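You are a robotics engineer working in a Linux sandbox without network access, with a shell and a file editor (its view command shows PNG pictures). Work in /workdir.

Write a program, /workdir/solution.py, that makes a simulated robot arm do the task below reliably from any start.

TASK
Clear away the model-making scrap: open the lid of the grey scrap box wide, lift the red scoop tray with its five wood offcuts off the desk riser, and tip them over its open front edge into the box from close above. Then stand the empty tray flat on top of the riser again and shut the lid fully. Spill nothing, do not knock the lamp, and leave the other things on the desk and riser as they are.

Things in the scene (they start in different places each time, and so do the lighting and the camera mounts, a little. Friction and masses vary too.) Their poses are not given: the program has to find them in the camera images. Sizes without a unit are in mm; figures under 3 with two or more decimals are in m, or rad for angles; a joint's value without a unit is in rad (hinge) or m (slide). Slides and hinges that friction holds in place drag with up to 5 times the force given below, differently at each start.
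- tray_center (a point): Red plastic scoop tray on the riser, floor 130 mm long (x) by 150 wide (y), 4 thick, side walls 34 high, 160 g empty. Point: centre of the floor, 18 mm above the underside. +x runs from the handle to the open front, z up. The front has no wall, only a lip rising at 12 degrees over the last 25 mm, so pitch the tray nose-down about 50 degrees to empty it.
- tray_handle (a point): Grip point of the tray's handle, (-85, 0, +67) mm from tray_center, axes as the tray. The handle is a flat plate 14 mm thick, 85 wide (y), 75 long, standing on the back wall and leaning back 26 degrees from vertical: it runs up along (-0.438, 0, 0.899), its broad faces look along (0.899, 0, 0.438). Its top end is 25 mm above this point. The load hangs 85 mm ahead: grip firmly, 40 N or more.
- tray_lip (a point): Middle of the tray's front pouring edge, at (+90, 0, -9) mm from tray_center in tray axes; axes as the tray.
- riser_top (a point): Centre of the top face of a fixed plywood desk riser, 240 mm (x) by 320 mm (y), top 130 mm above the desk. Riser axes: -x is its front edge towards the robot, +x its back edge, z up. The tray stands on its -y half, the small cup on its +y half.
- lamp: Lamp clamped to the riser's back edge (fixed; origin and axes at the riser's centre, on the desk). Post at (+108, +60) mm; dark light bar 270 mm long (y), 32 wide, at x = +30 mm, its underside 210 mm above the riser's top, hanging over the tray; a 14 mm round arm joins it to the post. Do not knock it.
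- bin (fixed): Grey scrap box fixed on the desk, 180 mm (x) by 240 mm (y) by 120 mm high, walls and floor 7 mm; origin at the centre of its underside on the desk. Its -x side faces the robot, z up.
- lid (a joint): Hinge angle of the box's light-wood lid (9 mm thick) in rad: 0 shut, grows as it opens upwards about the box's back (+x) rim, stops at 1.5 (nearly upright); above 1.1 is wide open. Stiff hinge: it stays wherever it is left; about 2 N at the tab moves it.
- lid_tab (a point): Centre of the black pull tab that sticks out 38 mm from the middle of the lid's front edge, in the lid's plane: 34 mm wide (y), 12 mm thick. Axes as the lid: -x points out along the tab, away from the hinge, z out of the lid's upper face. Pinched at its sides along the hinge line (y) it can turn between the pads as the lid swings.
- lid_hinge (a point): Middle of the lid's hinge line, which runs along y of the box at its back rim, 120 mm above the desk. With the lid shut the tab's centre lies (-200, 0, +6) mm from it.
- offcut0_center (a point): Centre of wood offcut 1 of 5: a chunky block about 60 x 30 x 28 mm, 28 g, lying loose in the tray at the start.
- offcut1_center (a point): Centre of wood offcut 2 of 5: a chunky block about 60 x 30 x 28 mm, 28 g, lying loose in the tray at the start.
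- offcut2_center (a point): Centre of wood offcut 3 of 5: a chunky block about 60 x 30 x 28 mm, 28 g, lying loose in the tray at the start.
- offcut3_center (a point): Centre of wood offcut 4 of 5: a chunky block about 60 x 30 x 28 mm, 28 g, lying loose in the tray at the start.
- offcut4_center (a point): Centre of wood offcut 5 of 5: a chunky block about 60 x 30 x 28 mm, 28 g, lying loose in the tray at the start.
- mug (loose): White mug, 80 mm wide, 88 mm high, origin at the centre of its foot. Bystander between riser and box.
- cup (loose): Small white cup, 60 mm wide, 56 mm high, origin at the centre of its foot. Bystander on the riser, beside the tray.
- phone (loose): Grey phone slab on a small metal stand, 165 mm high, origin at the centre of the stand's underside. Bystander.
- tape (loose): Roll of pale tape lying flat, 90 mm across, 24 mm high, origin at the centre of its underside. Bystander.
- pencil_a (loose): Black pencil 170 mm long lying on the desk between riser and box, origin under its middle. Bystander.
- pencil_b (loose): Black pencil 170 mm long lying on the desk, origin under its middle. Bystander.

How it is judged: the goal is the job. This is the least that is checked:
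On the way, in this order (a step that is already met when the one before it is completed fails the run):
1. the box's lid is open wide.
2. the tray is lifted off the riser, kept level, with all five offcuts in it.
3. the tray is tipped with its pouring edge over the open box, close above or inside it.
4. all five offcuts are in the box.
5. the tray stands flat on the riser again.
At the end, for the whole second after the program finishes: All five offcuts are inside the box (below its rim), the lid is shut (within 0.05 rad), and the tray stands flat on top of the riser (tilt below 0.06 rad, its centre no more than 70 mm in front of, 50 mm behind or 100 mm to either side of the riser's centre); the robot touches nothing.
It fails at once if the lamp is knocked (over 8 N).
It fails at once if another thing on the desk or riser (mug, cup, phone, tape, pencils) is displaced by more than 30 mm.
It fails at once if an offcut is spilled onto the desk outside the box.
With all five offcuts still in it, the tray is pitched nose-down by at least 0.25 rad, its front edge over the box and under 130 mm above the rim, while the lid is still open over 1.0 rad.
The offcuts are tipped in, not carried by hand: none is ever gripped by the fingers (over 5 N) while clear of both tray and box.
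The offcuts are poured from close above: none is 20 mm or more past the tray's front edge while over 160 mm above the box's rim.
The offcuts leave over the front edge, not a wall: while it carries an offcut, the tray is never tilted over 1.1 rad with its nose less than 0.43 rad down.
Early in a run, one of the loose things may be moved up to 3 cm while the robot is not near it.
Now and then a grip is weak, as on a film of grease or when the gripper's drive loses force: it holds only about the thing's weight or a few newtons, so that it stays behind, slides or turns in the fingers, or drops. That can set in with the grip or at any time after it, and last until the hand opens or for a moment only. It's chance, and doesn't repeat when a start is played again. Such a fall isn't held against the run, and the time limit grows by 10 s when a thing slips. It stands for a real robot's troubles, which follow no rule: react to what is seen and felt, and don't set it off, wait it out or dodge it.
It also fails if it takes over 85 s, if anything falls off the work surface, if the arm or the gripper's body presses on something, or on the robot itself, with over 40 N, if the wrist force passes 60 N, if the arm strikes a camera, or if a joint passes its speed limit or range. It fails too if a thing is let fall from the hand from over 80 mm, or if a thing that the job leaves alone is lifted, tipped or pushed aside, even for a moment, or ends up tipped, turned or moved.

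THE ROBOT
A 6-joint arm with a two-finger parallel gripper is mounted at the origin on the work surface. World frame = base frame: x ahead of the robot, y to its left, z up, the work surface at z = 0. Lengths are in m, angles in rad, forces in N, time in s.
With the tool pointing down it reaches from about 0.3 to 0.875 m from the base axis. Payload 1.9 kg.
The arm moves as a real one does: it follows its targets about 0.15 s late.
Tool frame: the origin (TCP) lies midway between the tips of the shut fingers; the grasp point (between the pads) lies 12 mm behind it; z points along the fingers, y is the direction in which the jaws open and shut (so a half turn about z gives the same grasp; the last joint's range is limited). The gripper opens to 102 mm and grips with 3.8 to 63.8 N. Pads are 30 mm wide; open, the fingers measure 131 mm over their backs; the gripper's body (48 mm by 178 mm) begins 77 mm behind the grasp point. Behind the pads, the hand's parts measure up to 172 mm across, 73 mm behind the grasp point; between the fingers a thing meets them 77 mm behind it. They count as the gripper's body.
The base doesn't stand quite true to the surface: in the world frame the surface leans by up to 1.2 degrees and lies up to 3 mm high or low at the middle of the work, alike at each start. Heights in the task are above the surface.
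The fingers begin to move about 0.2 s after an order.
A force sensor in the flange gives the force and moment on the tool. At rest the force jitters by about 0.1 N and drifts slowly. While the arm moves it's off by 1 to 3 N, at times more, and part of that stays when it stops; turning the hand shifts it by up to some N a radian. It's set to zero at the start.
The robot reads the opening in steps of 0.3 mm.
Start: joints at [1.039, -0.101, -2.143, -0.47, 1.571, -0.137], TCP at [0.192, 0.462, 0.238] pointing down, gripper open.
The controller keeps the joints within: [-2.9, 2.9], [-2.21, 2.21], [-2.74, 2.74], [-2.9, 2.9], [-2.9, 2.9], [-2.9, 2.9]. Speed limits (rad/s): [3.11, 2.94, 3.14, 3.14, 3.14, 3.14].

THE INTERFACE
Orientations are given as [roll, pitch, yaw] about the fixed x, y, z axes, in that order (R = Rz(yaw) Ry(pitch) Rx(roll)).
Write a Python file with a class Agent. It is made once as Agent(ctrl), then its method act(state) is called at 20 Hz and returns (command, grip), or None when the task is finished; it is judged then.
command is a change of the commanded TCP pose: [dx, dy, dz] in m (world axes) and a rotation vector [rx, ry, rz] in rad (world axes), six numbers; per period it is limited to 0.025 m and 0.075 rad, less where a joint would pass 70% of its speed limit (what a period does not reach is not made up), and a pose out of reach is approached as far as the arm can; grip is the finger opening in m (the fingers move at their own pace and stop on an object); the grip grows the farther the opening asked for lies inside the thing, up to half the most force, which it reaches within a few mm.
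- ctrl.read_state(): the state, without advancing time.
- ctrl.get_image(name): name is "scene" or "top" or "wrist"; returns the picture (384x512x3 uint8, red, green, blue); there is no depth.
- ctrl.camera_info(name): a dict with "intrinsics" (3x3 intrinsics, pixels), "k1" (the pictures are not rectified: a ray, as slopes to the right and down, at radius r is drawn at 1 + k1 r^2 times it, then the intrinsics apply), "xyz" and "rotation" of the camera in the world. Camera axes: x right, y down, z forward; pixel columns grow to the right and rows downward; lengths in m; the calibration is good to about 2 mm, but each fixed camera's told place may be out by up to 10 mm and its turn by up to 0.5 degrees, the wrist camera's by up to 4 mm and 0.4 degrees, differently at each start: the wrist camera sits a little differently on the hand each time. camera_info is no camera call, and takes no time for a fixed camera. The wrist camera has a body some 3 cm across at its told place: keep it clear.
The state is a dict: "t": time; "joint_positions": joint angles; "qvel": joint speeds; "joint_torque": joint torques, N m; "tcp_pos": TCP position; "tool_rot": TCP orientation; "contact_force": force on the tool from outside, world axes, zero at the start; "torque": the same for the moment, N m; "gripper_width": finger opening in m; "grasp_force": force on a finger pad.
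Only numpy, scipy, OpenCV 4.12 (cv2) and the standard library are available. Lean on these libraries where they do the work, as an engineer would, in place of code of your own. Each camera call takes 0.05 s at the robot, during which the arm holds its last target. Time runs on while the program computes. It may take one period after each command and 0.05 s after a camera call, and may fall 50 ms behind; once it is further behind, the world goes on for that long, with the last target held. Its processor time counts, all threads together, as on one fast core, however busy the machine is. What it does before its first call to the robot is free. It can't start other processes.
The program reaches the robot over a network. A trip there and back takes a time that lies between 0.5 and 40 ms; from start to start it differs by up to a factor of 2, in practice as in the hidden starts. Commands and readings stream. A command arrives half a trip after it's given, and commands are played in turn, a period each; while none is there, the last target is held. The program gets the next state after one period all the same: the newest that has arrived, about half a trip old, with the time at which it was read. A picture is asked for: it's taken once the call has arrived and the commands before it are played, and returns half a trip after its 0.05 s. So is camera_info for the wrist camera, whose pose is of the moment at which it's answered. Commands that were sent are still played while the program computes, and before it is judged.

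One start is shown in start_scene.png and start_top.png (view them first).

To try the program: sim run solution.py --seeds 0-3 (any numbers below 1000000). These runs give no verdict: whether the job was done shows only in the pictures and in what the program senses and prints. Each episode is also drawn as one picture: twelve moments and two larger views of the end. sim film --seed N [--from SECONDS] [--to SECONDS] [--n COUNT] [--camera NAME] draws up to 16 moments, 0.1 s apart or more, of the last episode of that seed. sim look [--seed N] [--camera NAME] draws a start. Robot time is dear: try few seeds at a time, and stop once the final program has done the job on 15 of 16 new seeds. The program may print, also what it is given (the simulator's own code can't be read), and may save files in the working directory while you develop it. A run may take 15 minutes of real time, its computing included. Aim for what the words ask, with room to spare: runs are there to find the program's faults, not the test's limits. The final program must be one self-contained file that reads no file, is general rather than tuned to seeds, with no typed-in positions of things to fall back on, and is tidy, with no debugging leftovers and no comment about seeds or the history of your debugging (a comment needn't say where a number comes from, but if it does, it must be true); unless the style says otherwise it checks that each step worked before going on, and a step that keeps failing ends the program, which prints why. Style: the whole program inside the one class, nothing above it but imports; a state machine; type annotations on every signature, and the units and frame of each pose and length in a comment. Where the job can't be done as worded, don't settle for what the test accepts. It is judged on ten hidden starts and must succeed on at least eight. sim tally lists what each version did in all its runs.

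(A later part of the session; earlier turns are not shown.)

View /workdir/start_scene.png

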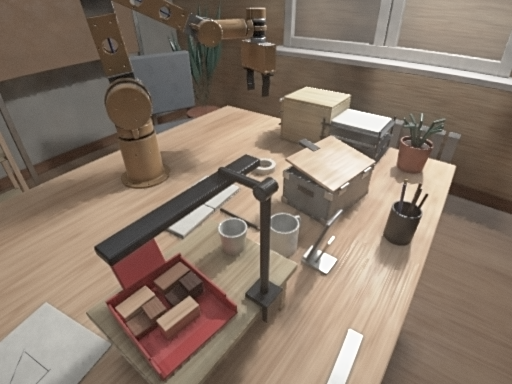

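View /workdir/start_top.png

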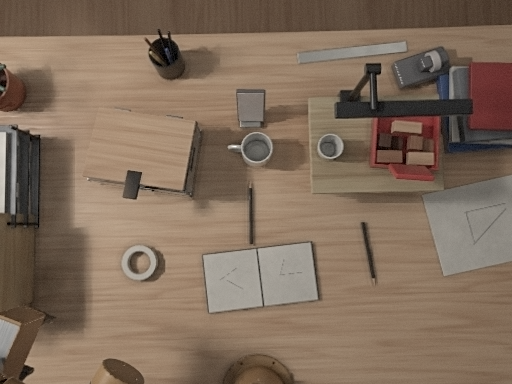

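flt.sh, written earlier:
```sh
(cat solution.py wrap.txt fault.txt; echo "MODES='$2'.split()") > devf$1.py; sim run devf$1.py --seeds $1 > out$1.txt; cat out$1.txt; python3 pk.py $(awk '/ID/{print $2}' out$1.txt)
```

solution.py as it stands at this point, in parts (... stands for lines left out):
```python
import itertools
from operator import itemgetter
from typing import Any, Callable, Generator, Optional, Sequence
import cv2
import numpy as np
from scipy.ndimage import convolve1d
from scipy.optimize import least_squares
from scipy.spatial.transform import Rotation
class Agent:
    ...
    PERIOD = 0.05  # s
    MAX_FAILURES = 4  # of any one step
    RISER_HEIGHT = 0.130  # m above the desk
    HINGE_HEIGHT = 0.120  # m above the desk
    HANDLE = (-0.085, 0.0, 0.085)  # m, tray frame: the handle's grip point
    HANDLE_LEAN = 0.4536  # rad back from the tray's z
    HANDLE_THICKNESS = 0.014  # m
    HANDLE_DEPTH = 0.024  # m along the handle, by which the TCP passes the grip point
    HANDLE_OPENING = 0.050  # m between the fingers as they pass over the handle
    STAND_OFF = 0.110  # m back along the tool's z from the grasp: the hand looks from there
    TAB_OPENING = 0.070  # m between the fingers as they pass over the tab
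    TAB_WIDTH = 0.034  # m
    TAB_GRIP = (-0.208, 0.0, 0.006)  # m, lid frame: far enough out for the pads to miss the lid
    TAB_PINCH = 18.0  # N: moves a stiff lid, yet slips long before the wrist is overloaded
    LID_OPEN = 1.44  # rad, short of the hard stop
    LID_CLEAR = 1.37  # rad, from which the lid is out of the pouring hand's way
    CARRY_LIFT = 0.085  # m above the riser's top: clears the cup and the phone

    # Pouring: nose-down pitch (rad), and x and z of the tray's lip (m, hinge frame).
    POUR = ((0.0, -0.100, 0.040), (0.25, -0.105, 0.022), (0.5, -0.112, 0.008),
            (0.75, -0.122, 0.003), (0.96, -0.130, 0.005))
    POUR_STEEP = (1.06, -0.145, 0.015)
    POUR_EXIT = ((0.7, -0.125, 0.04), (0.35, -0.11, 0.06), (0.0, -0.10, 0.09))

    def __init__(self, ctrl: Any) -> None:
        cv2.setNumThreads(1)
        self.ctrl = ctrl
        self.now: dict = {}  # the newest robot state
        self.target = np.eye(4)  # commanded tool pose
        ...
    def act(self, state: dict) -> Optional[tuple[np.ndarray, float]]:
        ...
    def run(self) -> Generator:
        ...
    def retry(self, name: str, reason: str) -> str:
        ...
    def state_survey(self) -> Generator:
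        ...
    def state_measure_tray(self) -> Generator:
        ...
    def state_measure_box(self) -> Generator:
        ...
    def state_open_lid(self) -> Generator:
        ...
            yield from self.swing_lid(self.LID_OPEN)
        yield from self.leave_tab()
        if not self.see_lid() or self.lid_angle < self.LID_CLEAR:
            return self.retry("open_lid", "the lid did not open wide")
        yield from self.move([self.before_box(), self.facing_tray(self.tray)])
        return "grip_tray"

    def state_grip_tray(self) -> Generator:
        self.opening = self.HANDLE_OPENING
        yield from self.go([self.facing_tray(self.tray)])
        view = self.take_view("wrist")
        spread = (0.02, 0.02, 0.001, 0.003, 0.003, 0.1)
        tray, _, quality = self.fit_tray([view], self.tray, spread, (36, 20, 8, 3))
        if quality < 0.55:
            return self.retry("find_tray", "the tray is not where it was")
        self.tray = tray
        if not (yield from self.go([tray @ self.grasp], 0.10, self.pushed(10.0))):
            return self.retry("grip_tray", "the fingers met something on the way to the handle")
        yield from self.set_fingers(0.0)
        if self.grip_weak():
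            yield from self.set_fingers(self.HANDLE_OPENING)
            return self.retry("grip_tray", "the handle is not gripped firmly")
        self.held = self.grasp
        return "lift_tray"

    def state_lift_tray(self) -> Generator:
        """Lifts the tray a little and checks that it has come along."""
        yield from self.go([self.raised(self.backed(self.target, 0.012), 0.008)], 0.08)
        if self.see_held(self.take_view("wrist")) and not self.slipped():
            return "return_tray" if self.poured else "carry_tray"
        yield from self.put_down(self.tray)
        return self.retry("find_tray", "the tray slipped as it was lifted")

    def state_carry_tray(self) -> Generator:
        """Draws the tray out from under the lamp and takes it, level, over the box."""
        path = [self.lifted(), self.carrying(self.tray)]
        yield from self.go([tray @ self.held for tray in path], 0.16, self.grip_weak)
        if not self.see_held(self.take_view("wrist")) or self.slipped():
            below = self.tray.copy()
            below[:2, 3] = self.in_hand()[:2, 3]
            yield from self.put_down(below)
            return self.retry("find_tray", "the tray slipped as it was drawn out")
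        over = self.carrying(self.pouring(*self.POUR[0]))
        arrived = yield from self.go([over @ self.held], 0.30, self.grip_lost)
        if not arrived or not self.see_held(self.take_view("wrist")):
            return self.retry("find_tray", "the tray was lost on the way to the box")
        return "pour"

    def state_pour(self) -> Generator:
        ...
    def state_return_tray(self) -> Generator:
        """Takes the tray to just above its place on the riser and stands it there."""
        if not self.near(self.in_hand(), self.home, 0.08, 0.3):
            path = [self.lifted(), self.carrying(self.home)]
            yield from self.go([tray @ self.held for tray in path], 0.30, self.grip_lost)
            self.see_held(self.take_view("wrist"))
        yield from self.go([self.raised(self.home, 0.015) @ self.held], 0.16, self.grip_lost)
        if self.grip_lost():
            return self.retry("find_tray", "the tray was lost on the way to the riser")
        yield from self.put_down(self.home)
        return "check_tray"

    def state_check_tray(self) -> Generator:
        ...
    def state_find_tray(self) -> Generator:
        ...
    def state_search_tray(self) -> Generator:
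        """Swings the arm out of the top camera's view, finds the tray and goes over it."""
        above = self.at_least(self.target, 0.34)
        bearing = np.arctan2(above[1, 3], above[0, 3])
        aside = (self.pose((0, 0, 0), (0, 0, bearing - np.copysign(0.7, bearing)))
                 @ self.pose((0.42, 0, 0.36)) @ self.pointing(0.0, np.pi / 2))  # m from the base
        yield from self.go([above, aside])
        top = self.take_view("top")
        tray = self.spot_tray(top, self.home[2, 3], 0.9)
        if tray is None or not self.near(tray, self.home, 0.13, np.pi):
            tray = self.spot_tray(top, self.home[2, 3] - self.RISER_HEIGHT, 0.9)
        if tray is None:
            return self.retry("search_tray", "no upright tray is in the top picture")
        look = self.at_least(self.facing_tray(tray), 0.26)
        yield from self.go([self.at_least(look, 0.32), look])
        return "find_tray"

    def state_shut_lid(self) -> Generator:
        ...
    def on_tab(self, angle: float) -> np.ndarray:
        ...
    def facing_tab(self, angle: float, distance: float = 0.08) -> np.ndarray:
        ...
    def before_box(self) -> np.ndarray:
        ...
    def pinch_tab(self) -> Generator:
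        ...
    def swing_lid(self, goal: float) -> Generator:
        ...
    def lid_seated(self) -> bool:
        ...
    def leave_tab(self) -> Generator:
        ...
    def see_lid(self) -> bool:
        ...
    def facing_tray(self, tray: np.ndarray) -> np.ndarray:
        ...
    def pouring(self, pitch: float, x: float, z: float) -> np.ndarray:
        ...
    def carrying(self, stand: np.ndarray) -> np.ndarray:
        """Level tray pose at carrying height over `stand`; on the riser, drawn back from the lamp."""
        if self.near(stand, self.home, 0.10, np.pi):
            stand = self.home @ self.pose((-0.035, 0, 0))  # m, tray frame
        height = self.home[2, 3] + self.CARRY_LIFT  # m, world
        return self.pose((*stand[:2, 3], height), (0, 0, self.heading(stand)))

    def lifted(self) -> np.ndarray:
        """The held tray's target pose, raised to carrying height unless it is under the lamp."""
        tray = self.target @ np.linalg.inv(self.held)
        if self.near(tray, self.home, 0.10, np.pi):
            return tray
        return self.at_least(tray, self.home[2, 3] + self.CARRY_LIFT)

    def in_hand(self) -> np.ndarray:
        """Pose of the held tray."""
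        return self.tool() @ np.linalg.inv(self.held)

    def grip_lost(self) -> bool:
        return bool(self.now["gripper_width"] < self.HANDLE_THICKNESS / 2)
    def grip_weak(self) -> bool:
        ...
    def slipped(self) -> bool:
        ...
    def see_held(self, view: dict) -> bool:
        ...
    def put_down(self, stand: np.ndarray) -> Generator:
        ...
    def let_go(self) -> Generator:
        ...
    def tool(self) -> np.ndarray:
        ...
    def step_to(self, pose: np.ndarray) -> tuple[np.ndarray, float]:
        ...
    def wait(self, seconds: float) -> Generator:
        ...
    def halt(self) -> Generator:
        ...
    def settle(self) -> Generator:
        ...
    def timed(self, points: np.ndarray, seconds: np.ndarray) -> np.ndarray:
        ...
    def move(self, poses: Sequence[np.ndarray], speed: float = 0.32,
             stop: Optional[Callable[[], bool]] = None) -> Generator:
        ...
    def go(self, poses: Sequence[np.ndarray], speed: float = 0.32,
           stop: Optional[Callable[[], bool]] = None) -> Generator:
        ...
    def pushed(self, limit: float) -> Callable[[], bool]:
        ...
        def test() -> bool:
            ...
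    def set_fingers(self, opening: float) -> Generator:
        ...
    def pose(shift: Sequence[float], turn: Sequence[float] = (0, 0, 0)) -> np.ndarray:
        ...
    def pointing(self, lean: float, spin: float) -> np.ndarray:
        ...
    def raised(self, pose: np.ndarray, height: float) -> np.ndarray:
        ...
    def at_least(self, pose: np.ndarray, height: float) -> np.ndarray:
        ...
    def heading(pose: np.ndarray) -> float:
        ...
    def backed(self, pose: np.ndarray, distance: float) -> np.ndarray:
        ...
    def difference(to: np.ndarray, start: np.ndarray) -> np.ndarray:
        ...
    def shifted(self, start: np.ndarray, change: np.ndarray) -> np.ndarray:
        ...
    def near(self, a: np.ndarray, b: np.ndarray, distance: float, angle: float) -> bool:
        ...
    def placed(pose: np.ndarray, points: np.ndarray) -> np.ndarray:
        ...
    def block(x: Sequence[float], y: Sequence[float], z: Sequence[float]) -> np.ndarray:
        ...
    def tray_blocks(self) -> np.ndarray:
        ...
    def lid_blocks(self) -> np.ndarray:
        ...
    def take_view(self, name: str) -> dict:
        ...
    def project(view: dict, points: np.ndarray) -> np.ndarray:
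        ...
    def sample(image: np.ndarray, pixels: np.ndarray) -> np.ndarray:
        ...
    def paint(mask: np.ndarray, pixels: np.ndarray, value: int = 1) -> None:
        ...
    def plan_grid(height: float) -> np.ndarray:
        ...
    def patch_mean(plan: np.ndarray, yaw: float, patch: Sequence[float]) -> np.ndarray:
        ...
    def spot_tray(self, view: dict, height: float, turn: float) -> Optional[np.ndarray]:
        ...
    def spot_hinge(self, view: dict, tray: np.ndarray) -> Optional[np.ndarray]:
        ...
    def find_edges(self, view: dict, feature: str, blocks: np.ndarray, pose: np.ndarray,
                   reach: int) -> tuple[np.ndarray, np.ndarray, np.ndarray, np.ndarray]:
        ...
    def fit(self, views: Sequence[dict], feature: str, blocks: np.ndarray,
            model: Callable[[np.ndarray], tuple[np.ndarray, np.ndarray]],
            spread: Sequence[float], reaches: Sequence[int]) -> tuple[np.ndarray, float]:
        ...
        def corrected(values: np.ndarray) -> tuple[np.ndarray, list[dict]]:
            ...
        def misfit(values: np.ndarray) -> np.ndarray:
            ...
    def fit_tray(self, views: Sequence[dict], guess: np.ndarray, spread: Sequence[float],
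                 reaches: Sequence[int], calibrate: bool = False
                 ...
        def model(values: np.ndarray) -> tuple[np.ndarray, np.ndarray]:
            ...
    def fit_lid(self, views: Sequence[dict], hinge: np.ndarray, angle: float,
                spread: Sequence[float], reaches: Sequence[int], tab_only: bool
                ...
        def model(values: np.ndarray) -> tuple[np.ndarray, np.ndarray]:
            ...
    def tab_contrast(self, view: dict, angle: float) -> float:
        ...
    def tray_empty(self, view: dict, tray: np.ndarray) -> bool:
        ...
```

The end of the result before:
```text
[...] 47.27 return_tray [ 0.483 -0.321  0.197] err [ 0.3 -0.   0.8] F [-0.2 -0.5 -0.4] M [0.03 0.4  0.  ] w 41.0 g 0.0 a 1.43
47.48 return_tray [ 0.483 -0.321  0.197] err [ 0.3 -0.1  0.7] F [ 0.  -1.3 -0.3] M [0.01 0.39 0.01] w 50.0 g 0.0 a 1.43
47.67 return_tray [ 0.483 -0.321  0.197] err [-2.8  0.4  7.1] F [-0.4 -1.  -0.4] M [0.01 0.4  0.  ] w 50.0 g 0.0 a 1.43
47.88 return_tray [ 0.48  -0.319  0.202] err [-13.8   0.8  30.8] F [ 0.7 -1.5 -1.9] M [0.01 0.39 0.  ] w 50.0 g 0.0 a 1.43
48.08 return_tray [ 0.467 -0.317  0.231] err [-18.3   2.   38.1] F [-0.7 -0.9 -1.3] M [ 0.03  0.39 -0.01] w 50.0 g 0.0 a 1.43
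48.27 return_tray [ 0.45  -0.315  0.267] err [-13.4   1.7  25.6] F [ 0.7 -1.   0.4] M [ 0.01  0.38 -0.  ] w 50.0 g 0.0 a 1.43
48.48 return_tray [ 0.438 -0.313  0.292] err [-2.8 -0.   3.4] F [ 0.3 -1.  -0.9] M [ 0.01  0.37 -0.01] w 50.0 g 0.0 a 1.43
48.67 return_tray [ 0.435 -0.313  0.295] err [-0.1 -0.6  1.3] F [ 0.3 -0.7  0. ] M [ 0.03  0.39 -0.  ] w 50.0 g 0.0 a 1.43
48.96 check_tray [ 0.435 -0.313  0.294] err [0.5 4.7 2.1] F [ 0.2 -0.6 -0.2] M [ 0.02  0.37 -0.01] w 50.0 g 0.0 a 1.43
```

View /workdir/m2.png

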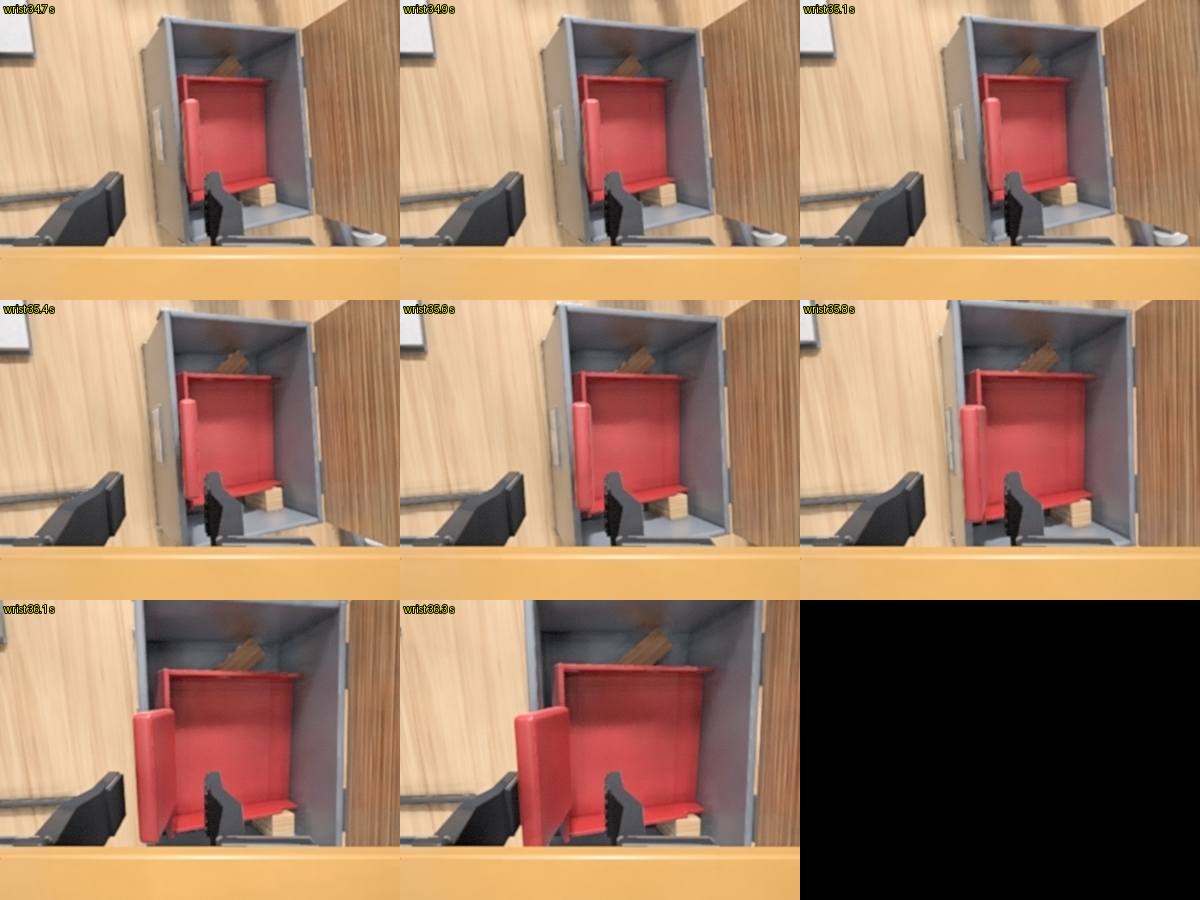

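```bash
cd /workdir; python3 - <<'E'
s=open('solution.py').read()
def rep(a,b):
    global s
    assert a in s,a
    s=s.replace(a,b)
def sub(a,b,new):
    global s
    i=s.index(a);j=s.index(b,i);s=s[:i]+new+s[j:]
sub("    def state_grip_tray","        yield from self.set_fingers(0.0)",'''    def state_grip_tray(self) -> Generator:
        """Lines the hand up with the handle, slides the fingers over it and grips."""
        self.opening = self.HANDLE_OPENING
        on_riser = self.on_riser(self.tray)
        spread = (0.02, 0.02, *((0.002, 0.003, 0.003) if on_riser else (0.02, 0.1, 0.1)), 0.1)
        for _ in range(3):
            yield from self.go([self.facing_tray(self.tray)])
            view = self.take_view("wrist")
            tray, _, quality = self.fit_tray([view], self.tray, spread, (36, 20, 8, 3))
            if quality < 0.55:
                return self.retry("find_tray", "the tray is not where it was")
            self.tray = tray
            if self.near(self.facing_tray(tray), self.target, 0.008, 0.06):
                break
        else:
            return self.retry("find_tray", "the pictures of the tray disagree")
        speed = 0.10 if on_riser else 0.05  # m/s
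        if not (yield from self.go([tray @ self.grasp], speed, self.pushed(10.0))):
            return self.retry("grip_tray", "the fingers met something on the way to the handle")
''')
sub("        if self.see_held(self.take_view(\"wrist\")) and not self.slipped()","    def state_carry_tray",'''        if not self.see_held(self.take_view("wrist")) or self.slipped():
            yield from self.put_down(self.tray)
            return self.retry("find_tray", "the tray slipped as it was lifted")
        if not self.on_riser(self.tray):
            clear = self.at_least(self.in_hand(), self.home[2, 3] + self.CARRY_LIFT)
            if not (yield from self.go([clear @ self.held], 0.08, self.pushed(15.0))):
                yield from self.put_down(self.tray)
                return self.retry("find_tray", "the tray caught on something")
        return "return_tray" if self.poured else "carry_tray"

''')
rep("""        path = [self.lifted(), self.carrying(self.tray)]
        yield from self.go([tray @ self.held for tray in path], 0.16""","        yield from self.go([self.carrying(self.tray) @ self.held], 0.16")
rep("""        if not self.near(self.in_hand(), self.home, 0.08, 0.3):
            path = [self.lifted(), self.carrying(self.home)]
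            yield from self.go([tray @ self.held for tray in path], 0.30""","""        if not self.on_riser(self.in_hand()):
            yield from self.go([self.carrying(self.home) @ self.held], 0.30""")
rep("(0.0, -0.10, 0.09))","(0.0, -0.10, 0.105))");rep("(0.35, -0.11, 0.06)","(0.35, -0.11, 0.07)")
rep("if self.near(stand, self.home, 0.10, np.pi):","if self.on_riser(stand):")
rep("not self.near(tray, self.home, 0.13, np.pi)","not self.on_riser(tray)")
sub("    def lifted","    def in_hand",'''    def on_riser(self, tray: np.ndarray) -> bool:
        """Whether the pose `tray` is close to the tray's place on the riser."""
        return self.near(tray, self.home, 0.12, 1.0)

''')
open('solution.py','w').write(s)
E
sh flt.sh 44 "box"; sh flt.sh 65 "lift"; sim film --seed 44 --from 34 --to 52 --n 12 --camera wrist; cp $(ls -t pics/*|head -1) m2.png; sed -n 1,400p solution.py; awk 'length>100' solution.py
```

View /workdir/m2.png

```text
seed 44: ran (65.53 s, 1.33 s of it while the program computed)
  peaks (forces smoothed over 0.04 s; joint_speed as a share of its limit): {'wrist_N': 29.56, 'joint_speed': 0.6}
  printed:
    ID 19230_2180
    inject box 29.8
    Trying again at 30.8 s: the tray was lost over the box.
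    Trying again at 36.2 s: the pictures of the tray disagree.
seed 44 drawn, picture: /workdir/pics/film_34_44.png
1 run
19230_2180 open_lid@8:16 grip_tray@18:4 lift_tray@21:4 carry_tray@22:6 pour@25:7 find_tray@31:3 grip_tray@33:8 lift_tray@42:8 return_tray@45:9 check_tray@51:5 shut_lid@54:32
    lid ['0.148 q 0.78', '0.117 q 0.94', '0.148 q 0.78', '0.702 q 0.64', '0.669 q 0.43', '1.408 q 0.67', '1.403 q 0.63', '-0.000 q 0.96'] trayq ['0.80', '0.88', '0.89', '0.74', '0.85', '0.90', '0.80', '0.13', '0.07', '0.10', '0.18', '0.25', '0.22', '0.23', '0.44', '0.22', '0.74', '0.74', '0.36', '0.60', '0.62', '0.78', '0.74', '0.58', '0.39', '0.75', '0.67', '0.26', '0.75', '0.49', '0.39', '0.40', '0.45', '0.50', '0.84', '0.86', '0.98', '0.87', '0.89', '0.88'] ['True', 'True', 'True', 'True']
seed 65: ran (64.06 s, 0.92 s of it while the program computed)
  peaks (forces smoothed over 0.04 s; joint_speed as a share of its limit): {'wrist_N': 29.99, 'joint_speed': 0.53}
  printed:
    ID 19291_3024
    inject lift 24.2
    Trying again at 28.8 s: the tray slipped as it was lifted.
seed 65 drawn, picture: /workdir/pics/film_35_65.png
1 run
19291_3024 open_lid@11:16 grip_tray@21:3 lift_tray@24:3 grip_tray@29:3 lift_tray@32:5 carry_tray@33:6 pour@37:6 return_tray@43:6 check_tray@50:5 shut_lid@54:30
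    lid ['0.050 q 0.88', '-0.047 q 0.84', '0.050 q 0.88', '-0.122 q 0.44', '0.042 q 0.54', '1.414 q 0.88', '1.413 q 0.89', '-0.004 q 0.93'] trayq ['0.86', '0.91', '0.95', '0.96', '0.96', '0.90', '0.86', '0.26', '0.79', '0.61', '0.45', '0.86', '0.60', '0.50', '0.23', '0.61', '0.53', '0.96', '0.90', '0.96', '0.87', '0.91', '0.98', '0.89', '0.99'] ['False', 'True', 'True']
picture: /workdir/pics/part_5_44.png
import itertools
from operator import itemgetter
from typing import Any, Callable, Generator, Optional, Sequence

import cv2
import numpy as np
from scipy.ndimage import convolve1d
from scipy.optimize import least_squares
from scipy.spatial.transform import Rotation


class Agent:
    """Opens the scrap box, tips the tray into it, puts the tray back and shuts the box.

    A state machine: each `state_*` method is a generator that yields one command per period
    and returns the name of the next state.

    Units are m, rad, N and s; image lengths are in px. A pose is a 4x4 matrix. Frames:
      world  the robot's base frame; poses are in it unless a comment says otherwise
      tool   origin at the TCP, z along the fingers, y along the jaws' travel
      tray   origin under the centre of the floor, x towards the open front, z up
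      hinge  origin at the middle of the hinge line, axes as the box
      lid    the hinge frame turned about y by the lid's angle
    In `a @ self.pose(shift, turn)` the shift (m) and turn (rad) are in the frame of `a`. A `spread`
    is the doubt in a pose, in its own frame: x, y, z (m), then the turns about them (rad).
    """

    PERIOD = 0.05  # s
    MAX_FAILURES = 4  # of any one step

    RISER_HEIGHT = 0.130  # m above the desk
    HINGE_HEIGHT = 0.120  # m above the desk
    HANDLE = (-0.085, 0.0, 0.085)  # m, tray frame: the handle's grip point
    HANDLE_LEAN = 0.4536  # rad back from the tray's z
    HANDLE_THICKNESS = 0.014  # m
    HANDLE_DEPTH = 0.024  # m along the handle, by which the TCP passes the grip point
    HANDLE_OPENING = 0.050  # m between the fingers as they pass over the handle
    STAND_OFF = 0.110  # m back along the tool's z from the grasp: the hand looks from there
    TAB_OPENING = 0.070  # m between the fingers as they pass over the tab
    TAB_WIDTH = 0.034  # m
    TAB_GRIP = (-0.208, 0.0, 0.006)  # m, lid frame: far enough out for the pads to miss the lid
    TAB_PINCH = 18.0  # N: moves a stiff lid, yet slips long before the wrist is overloaded
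    LID_OPEN = 1.44  # rad, short of the hard stop
    LID_CLEAR = 1.37  # rad, from which the lid is out of the pouring hand's way
    CARRY_LIFT = 0.085  # m above the riser's top: clears the cup and the phone

    # Pouring: nose-down pitch (rad), and x and z of the tray's lip (m, hinge frame).
    POUR = ((0.0, -0.100, 0.040), (0.25, -0.105, 0.022), (0.5, -0.112, 0.008),
            (0.75, -0.122, 0.003), (0.96, -0.130, 0.005))
    POUR_STEEP = (1.06, -0.145, 0.015)
    POUR_EXIT = ((0.7, -0.125, 0.04), (0.35, -0.11, 0.07), (0.0, -0.10, 0.105))

    def __init__(self, ctrl: Any) -> None:
        cv2.setNumThreads(1)
        self.ctrl = ctrl
        self.now: dict = {}  # the newest robot state
        self.target = np.eye(4)  # commanded tool pose
        self.opening = self.TAB_OPENING  # m, commanded finger opening
        self.rest_force = np.zeros(3)  # N, world: the reading when the arm last came to rest
        self.failures: dict[str, int] = {}
        self.mount = np.zeros(6)  # wrist camera's error: shift (m), turn (rad), camera frame
        self.tray = np.eye(4)  # tray pose where it last stood
        self.home: Optional[np.ndarray] = None  # tray pose at which it is to be put back
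        self.hinge = np.eye(4)  # hinge pose
        self.lid_angle = 0.0  # rad
        self.poured = False
        # Tool pose in the tray frame: jaws on the handle's broad faces.
        self.grasp = (self.pose(self.HANDLE) @ self.pointing(self.HANDLE_LEAN, np.pi / 2)
                      @ self.pose((0, 0, self.HANDLE_DEPTH)))
        self.held = self.grasp  # tool pose in the tray frame, as last seen
        self.machine = self.run()

    def act(self, state: dict) -> Optional[tuple[np.ndarray, float]]:
        self.now = state
        return next(self.machine, None)

    def run(self) -> Generator:
        self.target = self.tool()
        name = "survey"
        while name not in ("done", "failed"):
            name = yield from getattr(self, "state_" + name)()
        yield from self.wait(0.2)

    def retry(self, name: str, reason: str) -> str:
        """Counts a failure; gives the state `name`, or "failed" if it keeps happening."""
        self.failures[reason] = self.failures.get(reason, 0) + 1
        if self.failures[reason] >= self.MAX_FAILURES:
            print(f"Giving up at {self.now['t']:.1f} s: {reason}.")
            return "failed"
        print(f"Trying again at {self.now['t']:.1f} s: {reason}.")
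        return name

    # ------------------------------------------------------------------ states

    def state_survey(self) -> Generator:
        """Finds the tray and the box roughly, from the top camera."""
        view = self.take_view("top")
        tray = self.spot_tray(view, self.RISER_HEIGHT, 0.4)
        hinge = None if tray is None else self.spot_hinge(view, tray)
        if hinge is None:
            yield from self.wait(0.5)
            return self.retry("survey", "the tray or the box is not in the top picture")
        self.tray, self.hinge = tray, hinge
        return "measure_tray"

    def state_measure_tray(self) -> Generator:
        """Looks at the tray twice, a quarter turn apart: gives its pose and the camera's error."""
        views = []
        way = [self.at_least(self.target, 0.32)]
        for spin in (np.pi / 2, 0.0):
            look = self.tray @ self.pose(self.HANDLE) @ self.pointing(self.HANDLE_LEAN, spin)
            yield from self.go(way + [self.backed(look, 0.10)])
            views.append(self.take_view("wrist"))
            way = []
        spread = (0.03, 0.03, 0.005, 0.01, 0.01, 0.3)
        tray, mount, quality = self.fit_tray(views, self.tray, spread, (36, 20, 10, 5, 3), True)
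        if quality < 0.6:
            self.tray = tray if quality > 0.3 else self.tray
            return self.retry("measure_tray", "the tray's outline does not match")
        self.tray, self.mount = tray, mount
        self.home = tray @ self.pose((-0.025, 0, 0))  # m, tray frame: away from the lamp's clamp
        return "measure_box"

    def state_measure_box(self) -> Generator:
        """Looks at the lid from two distances: gives the hinge's pose and the lid's angle."""
        views, ajar = [], 0.17  # rad, first guess of the lid's angle
        for distance in (0.15, 0.08):  # m, back from the tab along the tool
            yield from self.go([self.facing_tab(ajar, distance)])
            views.append(self.take_view("wrist"))
        spread = (0.03, 0.03, 0.003, 0.01, 0.001, 0.2, 0.2)
        fits = []
        for guess in (ajar, 0.0, 2 * ajar):
            hinge, angle, tab = self.fit_lid(views, self.hinge, guess, spread, (36, 16, 6), True)
            hinge, angle, whole = self.fit_lid(views, hinge, angle, spread, (12, 6, 3), False)
            fits.append((hinge, angle, (tab + 2 * whole) / 3))
        hinge, angle, quality = max(fits, key=itemgetter(2))
        if quality < 0.55:
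            return self.retry("measure_box", "the lid's outline does not match")
        self.hinge, self.lid_angle = hinge, angle
        return "open_lid"

    def state_open_lid(self) -> Generator:
        if (yield from self.pinch_tab()):
            yield from self.swing_lid(self.LID_OPEN)
        yield from self.leave_tab()
        if not self.see_lid() or self.lid_angle < self.LID_CLEAR:
            return self.retry("open_lid", "the lid did not open wide")
        yield from self.move([self.before_box(), self.facing_tray(self.tray)])
        return "grip_tray"

    def state_grip_tray(self) -> Generator:
        """Lines the hand up with the handle, slides the fingers over it and grips."""
        self.opening = self.HANDLE_OPENING
        on_riser = self.on_riser(self.tray)
        spread = (0.02, 0.02, *((0.002, 0.003, 0.003) if on_riser else (0.02, 0.1, 0.1)), 0.1)
        for _ in range(3):
            yield from self.go([self.facing_tray(self.tray)])
            view = self.take_view("wrist")
            tray, _, quality = self.fit_tray([view], self.tray, spread, (36, 20, 8, 3))
            if quality < 0.55:
                return self.retry("find_tray", "the tray is not where it was")
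            self.tray = tray
            if self.near(self.facing_tray(tray), self.target, 0.008, 0.06):
                break
        else:
            return self.retry("find_tray", "the pictures of the tray disagree")
        speed = 0.10 if on_riser else 0.05  # m/s
        if not (yield from self.go([tray @ self.grasp], speed, self.pushed(10.0))):
            return self.retry("grip_tray", "the fingers met something on the way to the handle")
        yield from self.set_fingers(0.0)
        if self.grip_weak():
            yield from self.set_fingers(self.HANDLE_OPENING)
            return self.retry("grip_tray", "the handle is not gripped firmly")
        self.held = self.grasp
        return "lift_tray"

    def state_lift_tray(self) -> Generator:
        """Lifts the tray a little and checks that it has come along."""
        yield from self.go([self.raised(self.backed(self.target, 0.012), 0.008)], 0.08)
        if not self.see_held(self.take_view("wrist")) or self.slipped():
            yield from self.put_down(self.tray)
            return self.retry("find_tray", "the tray slipped as it was lifted")
        if not self.on_riser(self.tray):
            clear = self.at_least(self.in_hand(), self.home[2, 3] + self.CARRY_LIFT)
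            if not (yield from self.go([clear @ self.held], 0.08, self.pushed(15.0))):
                yield from self.put_down(self.tray)
                return self.retry("find_tray", "the tray caught on something")
        return "return_tray" if self.poured else "carry_tray"

    def state_carry_tray(self) -> Generator:
        """Draws the tray out from under the lamp and takes it, level, over the box."""
        yield from self.go([self.carrying(self.tray) @ self.held], 0.16, self.grip_weak)
        if not self.see_held(self.take_view("wrist")) or self.slipped():
            below = self.tray.copy()
            below[:2, 3] = self.in_hand()[:2, 3]
            yield from self.put_down(below)
            return self.retry("find_tray", "the tray slipped as it was drawn out")
        over = self.carrying(self.pouring(*self.POUR[0]))
        arrived = yield from self.go([over @ self.held], 0.30, self.grip_lost)
        if not arrived or not self.see_held(self.take_view("wrist")):
            return self.retry("find_tray", "the tray was lost on the way to the box")
        return "pour"

    def state_pour(self) -> Generator:
        """Tips the tray about its lip, and rocks it more steeply while anything stays in it."""
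        steps = self.POUR
        while True:
            path = [self.pouring(*step) @ self.held for step in steps]
            yield from self.go(path, 0.08, self.pushed(15.0))
            yield from self.wait(0.3)
            view = self.take_view("wrist")
            if not self.see_held(view):
                return self.retry("find_tray", "the tray was lost over the box")
            self.poured = self.tray_empty(view, self.in_hand())
            if self.poured:
                break
            if self.retry("pour", "offcuts stay in the tray") == "failed":
                return "failed"
            steps = (self.POUR[2], self.POUR[-1], self.POUR_STEEP)
        path = [self.pouring(*step) @ self.held for step in self.POUR_EXIT]
        if not (yield from self.move(path, 0.08, self.grip_lost)):
            return self.retry("find_tray", "the tray was lost over the box")
        return "return_tray"

    def state_return_tray(self) -> Generator:
        """Takes the tray to just above its place on the riser and stands it there."""
        if not self.on_riser(self.in_hand()):
            yield from self.go([self.carrying(self.home) @ self.held], 0.30, self.grip_lost)
            self.see_held(self.take_view("wrist"))
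        yield from self.go([self.raised(self.home, 0.015) @ self.held], 0.16, self.grip_lost)
        if self.grip_lost():
            return self.retry("find_tray", "the tray was lost on the way to the riser")
        yield from self.put_down(self.home)
        return "check_tray"

    def state_check_tray(self) -> Generator:
        """Checks that the tray stands empty and flat in its place, then goes over to the lid."""
        view = self.take_view("wrist")
        spread = (0.01, 0.01, 0.003, 0.02, 0.02, 0.1)
        tray, _, quality = self.fit_tray([view], self.tray, spread, (20, 8, 3))
        if quality < 0.55:
            return self.retry("find_tray", "the tray is not where it was put")
        self.tray, self.poured = tray, self.tray_empty(view, tray)
        if not self.poured or not self.near(tray, self.home, 0.015, 0.05):
            return self.retry("grip_tray", "the tray does not stand empty and flat in its place")
        self.opening = self.TAB_OPENING
        yield from self.go([self.before_box(), self.facing_tab(self.lid_angle)])
        self.see_lid()
        return "shut_lid"

    def state_find_tray(self) -> Generator:
        """Looks below the hand for a tray that has left it."""
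        if self.opening == 0.0:
            yield from self.let_go()
        view = self.take_view("wrist")
        last = self.backed(self.target, -self.STAND_OFF) @ np.linalg.inv(self.grasp)
        level = self.pose(last[:3, 3], (0, 0, self.heading(last)))
        spread = (0.03, 0.03, 0.03, 0.1, 0.2, 0.2)
        fits = []
        for fall, pitch in itertools.product((0.0, 0.05, 0.10, 0.16), (0.0, 0.45, 0.9)):  # m, rad
            guess = level @ self.pose((0, 0, -fall), (0, pitch, 0))
            fits.append(self.fit_tray([view], guess, spread, (36, 20, 10, 5, 3)))
        tray, _, quality = max(fits, key=itemgetter(2))
        if quality < 0.6:
            return self.retry("search_tray", "the tray is not to be seen below the hand")
        self.tray, self.poured = tray, self.tray_empty(view, tray)
        return "grip_tray"

    def state_search_tray(self) -> Generator:
        """Swings the arm out of the top camera's view, finds the tray and goes over it."""
        above = self.at_least(self.target, 0.34)
        bearing = np.arctan2(above[1, 3], above[0, 3])
        aside = (self.pose((0, 0, 0), (0, 0, bearing - np.copysign(0.7, bearing)))
                 @ self.pose((0.42, 0, 0.36)) @ self.pointing(0.0, np.pi / 2))  # m from the base
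        yield from self.go([above, aside])
        top = self.take_view("top")
        tray = self.spot_tray(top, self.home[2, 3], 0.9)
        if tray is None or not self.on_riser(tray):
            tray = self.spot_tray(top, self.home[2, 3] - self.RISER_HEIGHT, 0.9)
        if tray is None:
            return self.retry("search_tray", "no upright tray is in the top picture")
        look = self.at_least(self.facing_tray(tray), 0.26)
        yield from self.go([self.at_least(look, 0.32), look])
        return "find_tray"

    def state_shut_lid(self) -> Generator:
        if (yield from self.pinch_tab()) and (yield from self.swing_lid(0.04)):
            yield from self.move([self.raised(self.target, -0.028)], 0.015, self.lid_seated)
        yield from self.leave_tab()
        if not self.see_lid() or self.lid_angle > 0.03:
            return self.retry("shut_lid", "the lid did not shut")
        return "done"

    # ------------------------------------------------------------------ lid handling

    def on_tab(self, angle: float) -> np.ndarray:
        """Tool pose with the pads on the tab of a lid at `angle`; it turns partly with the lid."""
        point = Rotation.from_euler("y", angle).apply(self.TAB_GRIP)  # m, hinge frame
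        return (self.hinge @ self.pose(point) @ self.pointing(0.55 - 0.25 * angle, 0.0)
                @ self.pose((0, 0, 0.012)))

    def facing_tab(self, angle: float, distance: float = 0.08) -> np.ndarray:
        """Tool pose `distance` (m) from the tab of a lid at `angle`, with the lid in view."""
        point = Rotation.from_euler("y", angle).apply(self.TAB_GRIP)  # m, hinge frame
        stand_off = (-0.018 * angle, 0, -distance)  # m, tool frame: the fingers must not hide it
        return self.hinge @ self.pose(point) @ self.pointing(0.55, 0.0) @ self.pose(stand_off)

    def before_box(self) -> np.ndarray:
        """Tool pose above and in front of the box, clear of the lid's sweep and the lamp."""
        return self.hinge @ self.pose((-0.24, 0, 0.25)) @ self.pointing(0.4, 0.0)

    def pinch_tab(self) -> Generator:
        """Grips the tab lightly by its sides; returns whether it is held."""
        grip = self.on_tab(self.lid_angle)
        if not (yield from self.go([self.backed(grip, 0.05), grip], 0.12, self.pushed(10.0))):
            return False
        yield from self.set_fingers(self.TAB_WIDTH - 0.0005)
        for _ in range(4):
            shortfall = self.TAB_PINCH - self.now["grasp_force"]
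            if abs(shortfall) < 3.0:
                return True
            yield from self.set_fingers(self.opening - 3e-5 * shortfall)  # m per N
        return False

    def swing_lid(self, goal: float) -> Generator:
        """Leads the tab to the angle `goal`, giving way to forces across its arc.

        Returns False if the tab is lost or the lid is blocked.
        """
        give = np.zeros(3)  # m, world
        ends = np.array([[self.lid_angle], [goal]])
        for angle in self.timed(ends, np.array([abs(goal - self.lid_angle) / 0.55]))[:, 0]:
            x, _, z = (np.linalg.inv(self.hinge) @ self.backed(self.tool(), 0.012))[:3, 3]
            bearing = np.arctan2(z, -x)
            self.lid_angle = bearing - np.arctan2(self.TAB_GRIP[2], -self.TAB_GRIP[0])
            force = self.now["contact_force"] - self.rest_force
            if np.linalg.norm(force) > 35.0 or self.now["grasp_force"] < 0.5:
                yield from self.halt()
                return False
            along = self.hinge[:3, :3] @ (np.sin(bearing), 0, np.cos(bearing))
            across = force - (force @ along) * along
            give += 4e-5 * across * max(0.0, 1 - 4.0 / (np.linalg.norm(across) + 1e-9))
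            yield self.step_to(self.pose(give) @ self.on_tab(angle))
        self.lid_angle = goal
        yield from self.wait(0.25)
        return True

    def lid_seated(self) -> bool:
        """Whether the tab resists being pressed down with more than the hinge's drag."""
        return bool(self.now["contact_force"][2] - self.rest_force[2] > 14.0)

    def leave_tab(self) -> Generator:
        yield from self.set_fingers(self.TAB_OPENING)
        yield from self.go([self.backed(self.target, 0.04), self.facing_tab(self.lid_angle)], 0.2)

    def see_lid(self) -> bool:
        """Updates the lid's angle from a wrist picture; returns whether the lid was seen."""
        view = self.take_view("wrist")
        angles = np.arange(-0.03, 1.55, 0.01)
        contrast = np.array([self.tab_contrast(view, angle) for angle in angles])
        if contrast.max() < 0.25:
            return False
        guess = angles[contrast.argmax()]
        # The hinge's x is left free for a flat lid, whose angle shows in its apparent size.
        flat = np.cos(guess) ** 2
        spread = (1e-4 + 0.002 * flat, 0.002, 1e-4, 1e-3, 1e-4, 0.005, 0.1)
        reaches = (12, 5, 3) if flat > 0.5 else (4, 3)
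        _, angle, quality = self.fit_lid([view], self.hinge, guess, spread, reaches, False)
        self.lid_angle = angle if quality > 0.35 else guess
        return True

    # ------------------------------------------------------------------ tray handling

    def facing_tray(self, tray: np.ndarray) -> np.ndarray:
        """Tool pose from which the handle of a tray at pose `tray` is approached."""
        return self.backed(tray @ self.grasp, self.STAND_OFF)

    def pouring(self, pitch: float, x: float, z: float) -> np.ndarray:
        """Tray pose, `pitch` nose-down, with its lip at (x, 0, z) m in the hinge frame."""
        return self.hinge @ self.pose((x, 0, z), (0, pitch, 0)) @ self.pose((-0.090, 0, -0.009))

    def carrying(self, stand: np.ndarray) -> np.ndarray:
        """Level tray pose at carrying height over `stand`; on the riser, drawn back from the lamp."""
        if self.on_riser(stand):
            stand = self.home @ self.pose((-0.035, 0, 0))  # m, tray frame
        height = self.home[2, 3] + self.CARRY_LIFT  # m, world
        return self.pose((*stand[:2, 3], height), (0, 0, self.heading(stand)))

    def on_riser(self, tray: np.ndarray) -> bool:
        """Whether the pose `tray` is close to the tray's place on the riser."""
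        return self.near(tray, self.home, 0.12, 1.0)

    def in_hand(self) -> np.ndarray:
        """Pose of the held tray."""
        return self.tool() @ np.linalg.inv(self.held)

    def grip_lost(self) -> bool:
        return bool(self.now["gripper_width"] < self.HANDLE_THICKNESS / 2)

    def grip_weak(self) -> bool:
        """Level tray pose at carrying height over `stand`; on the riser, drawn back from the lamp."""
```

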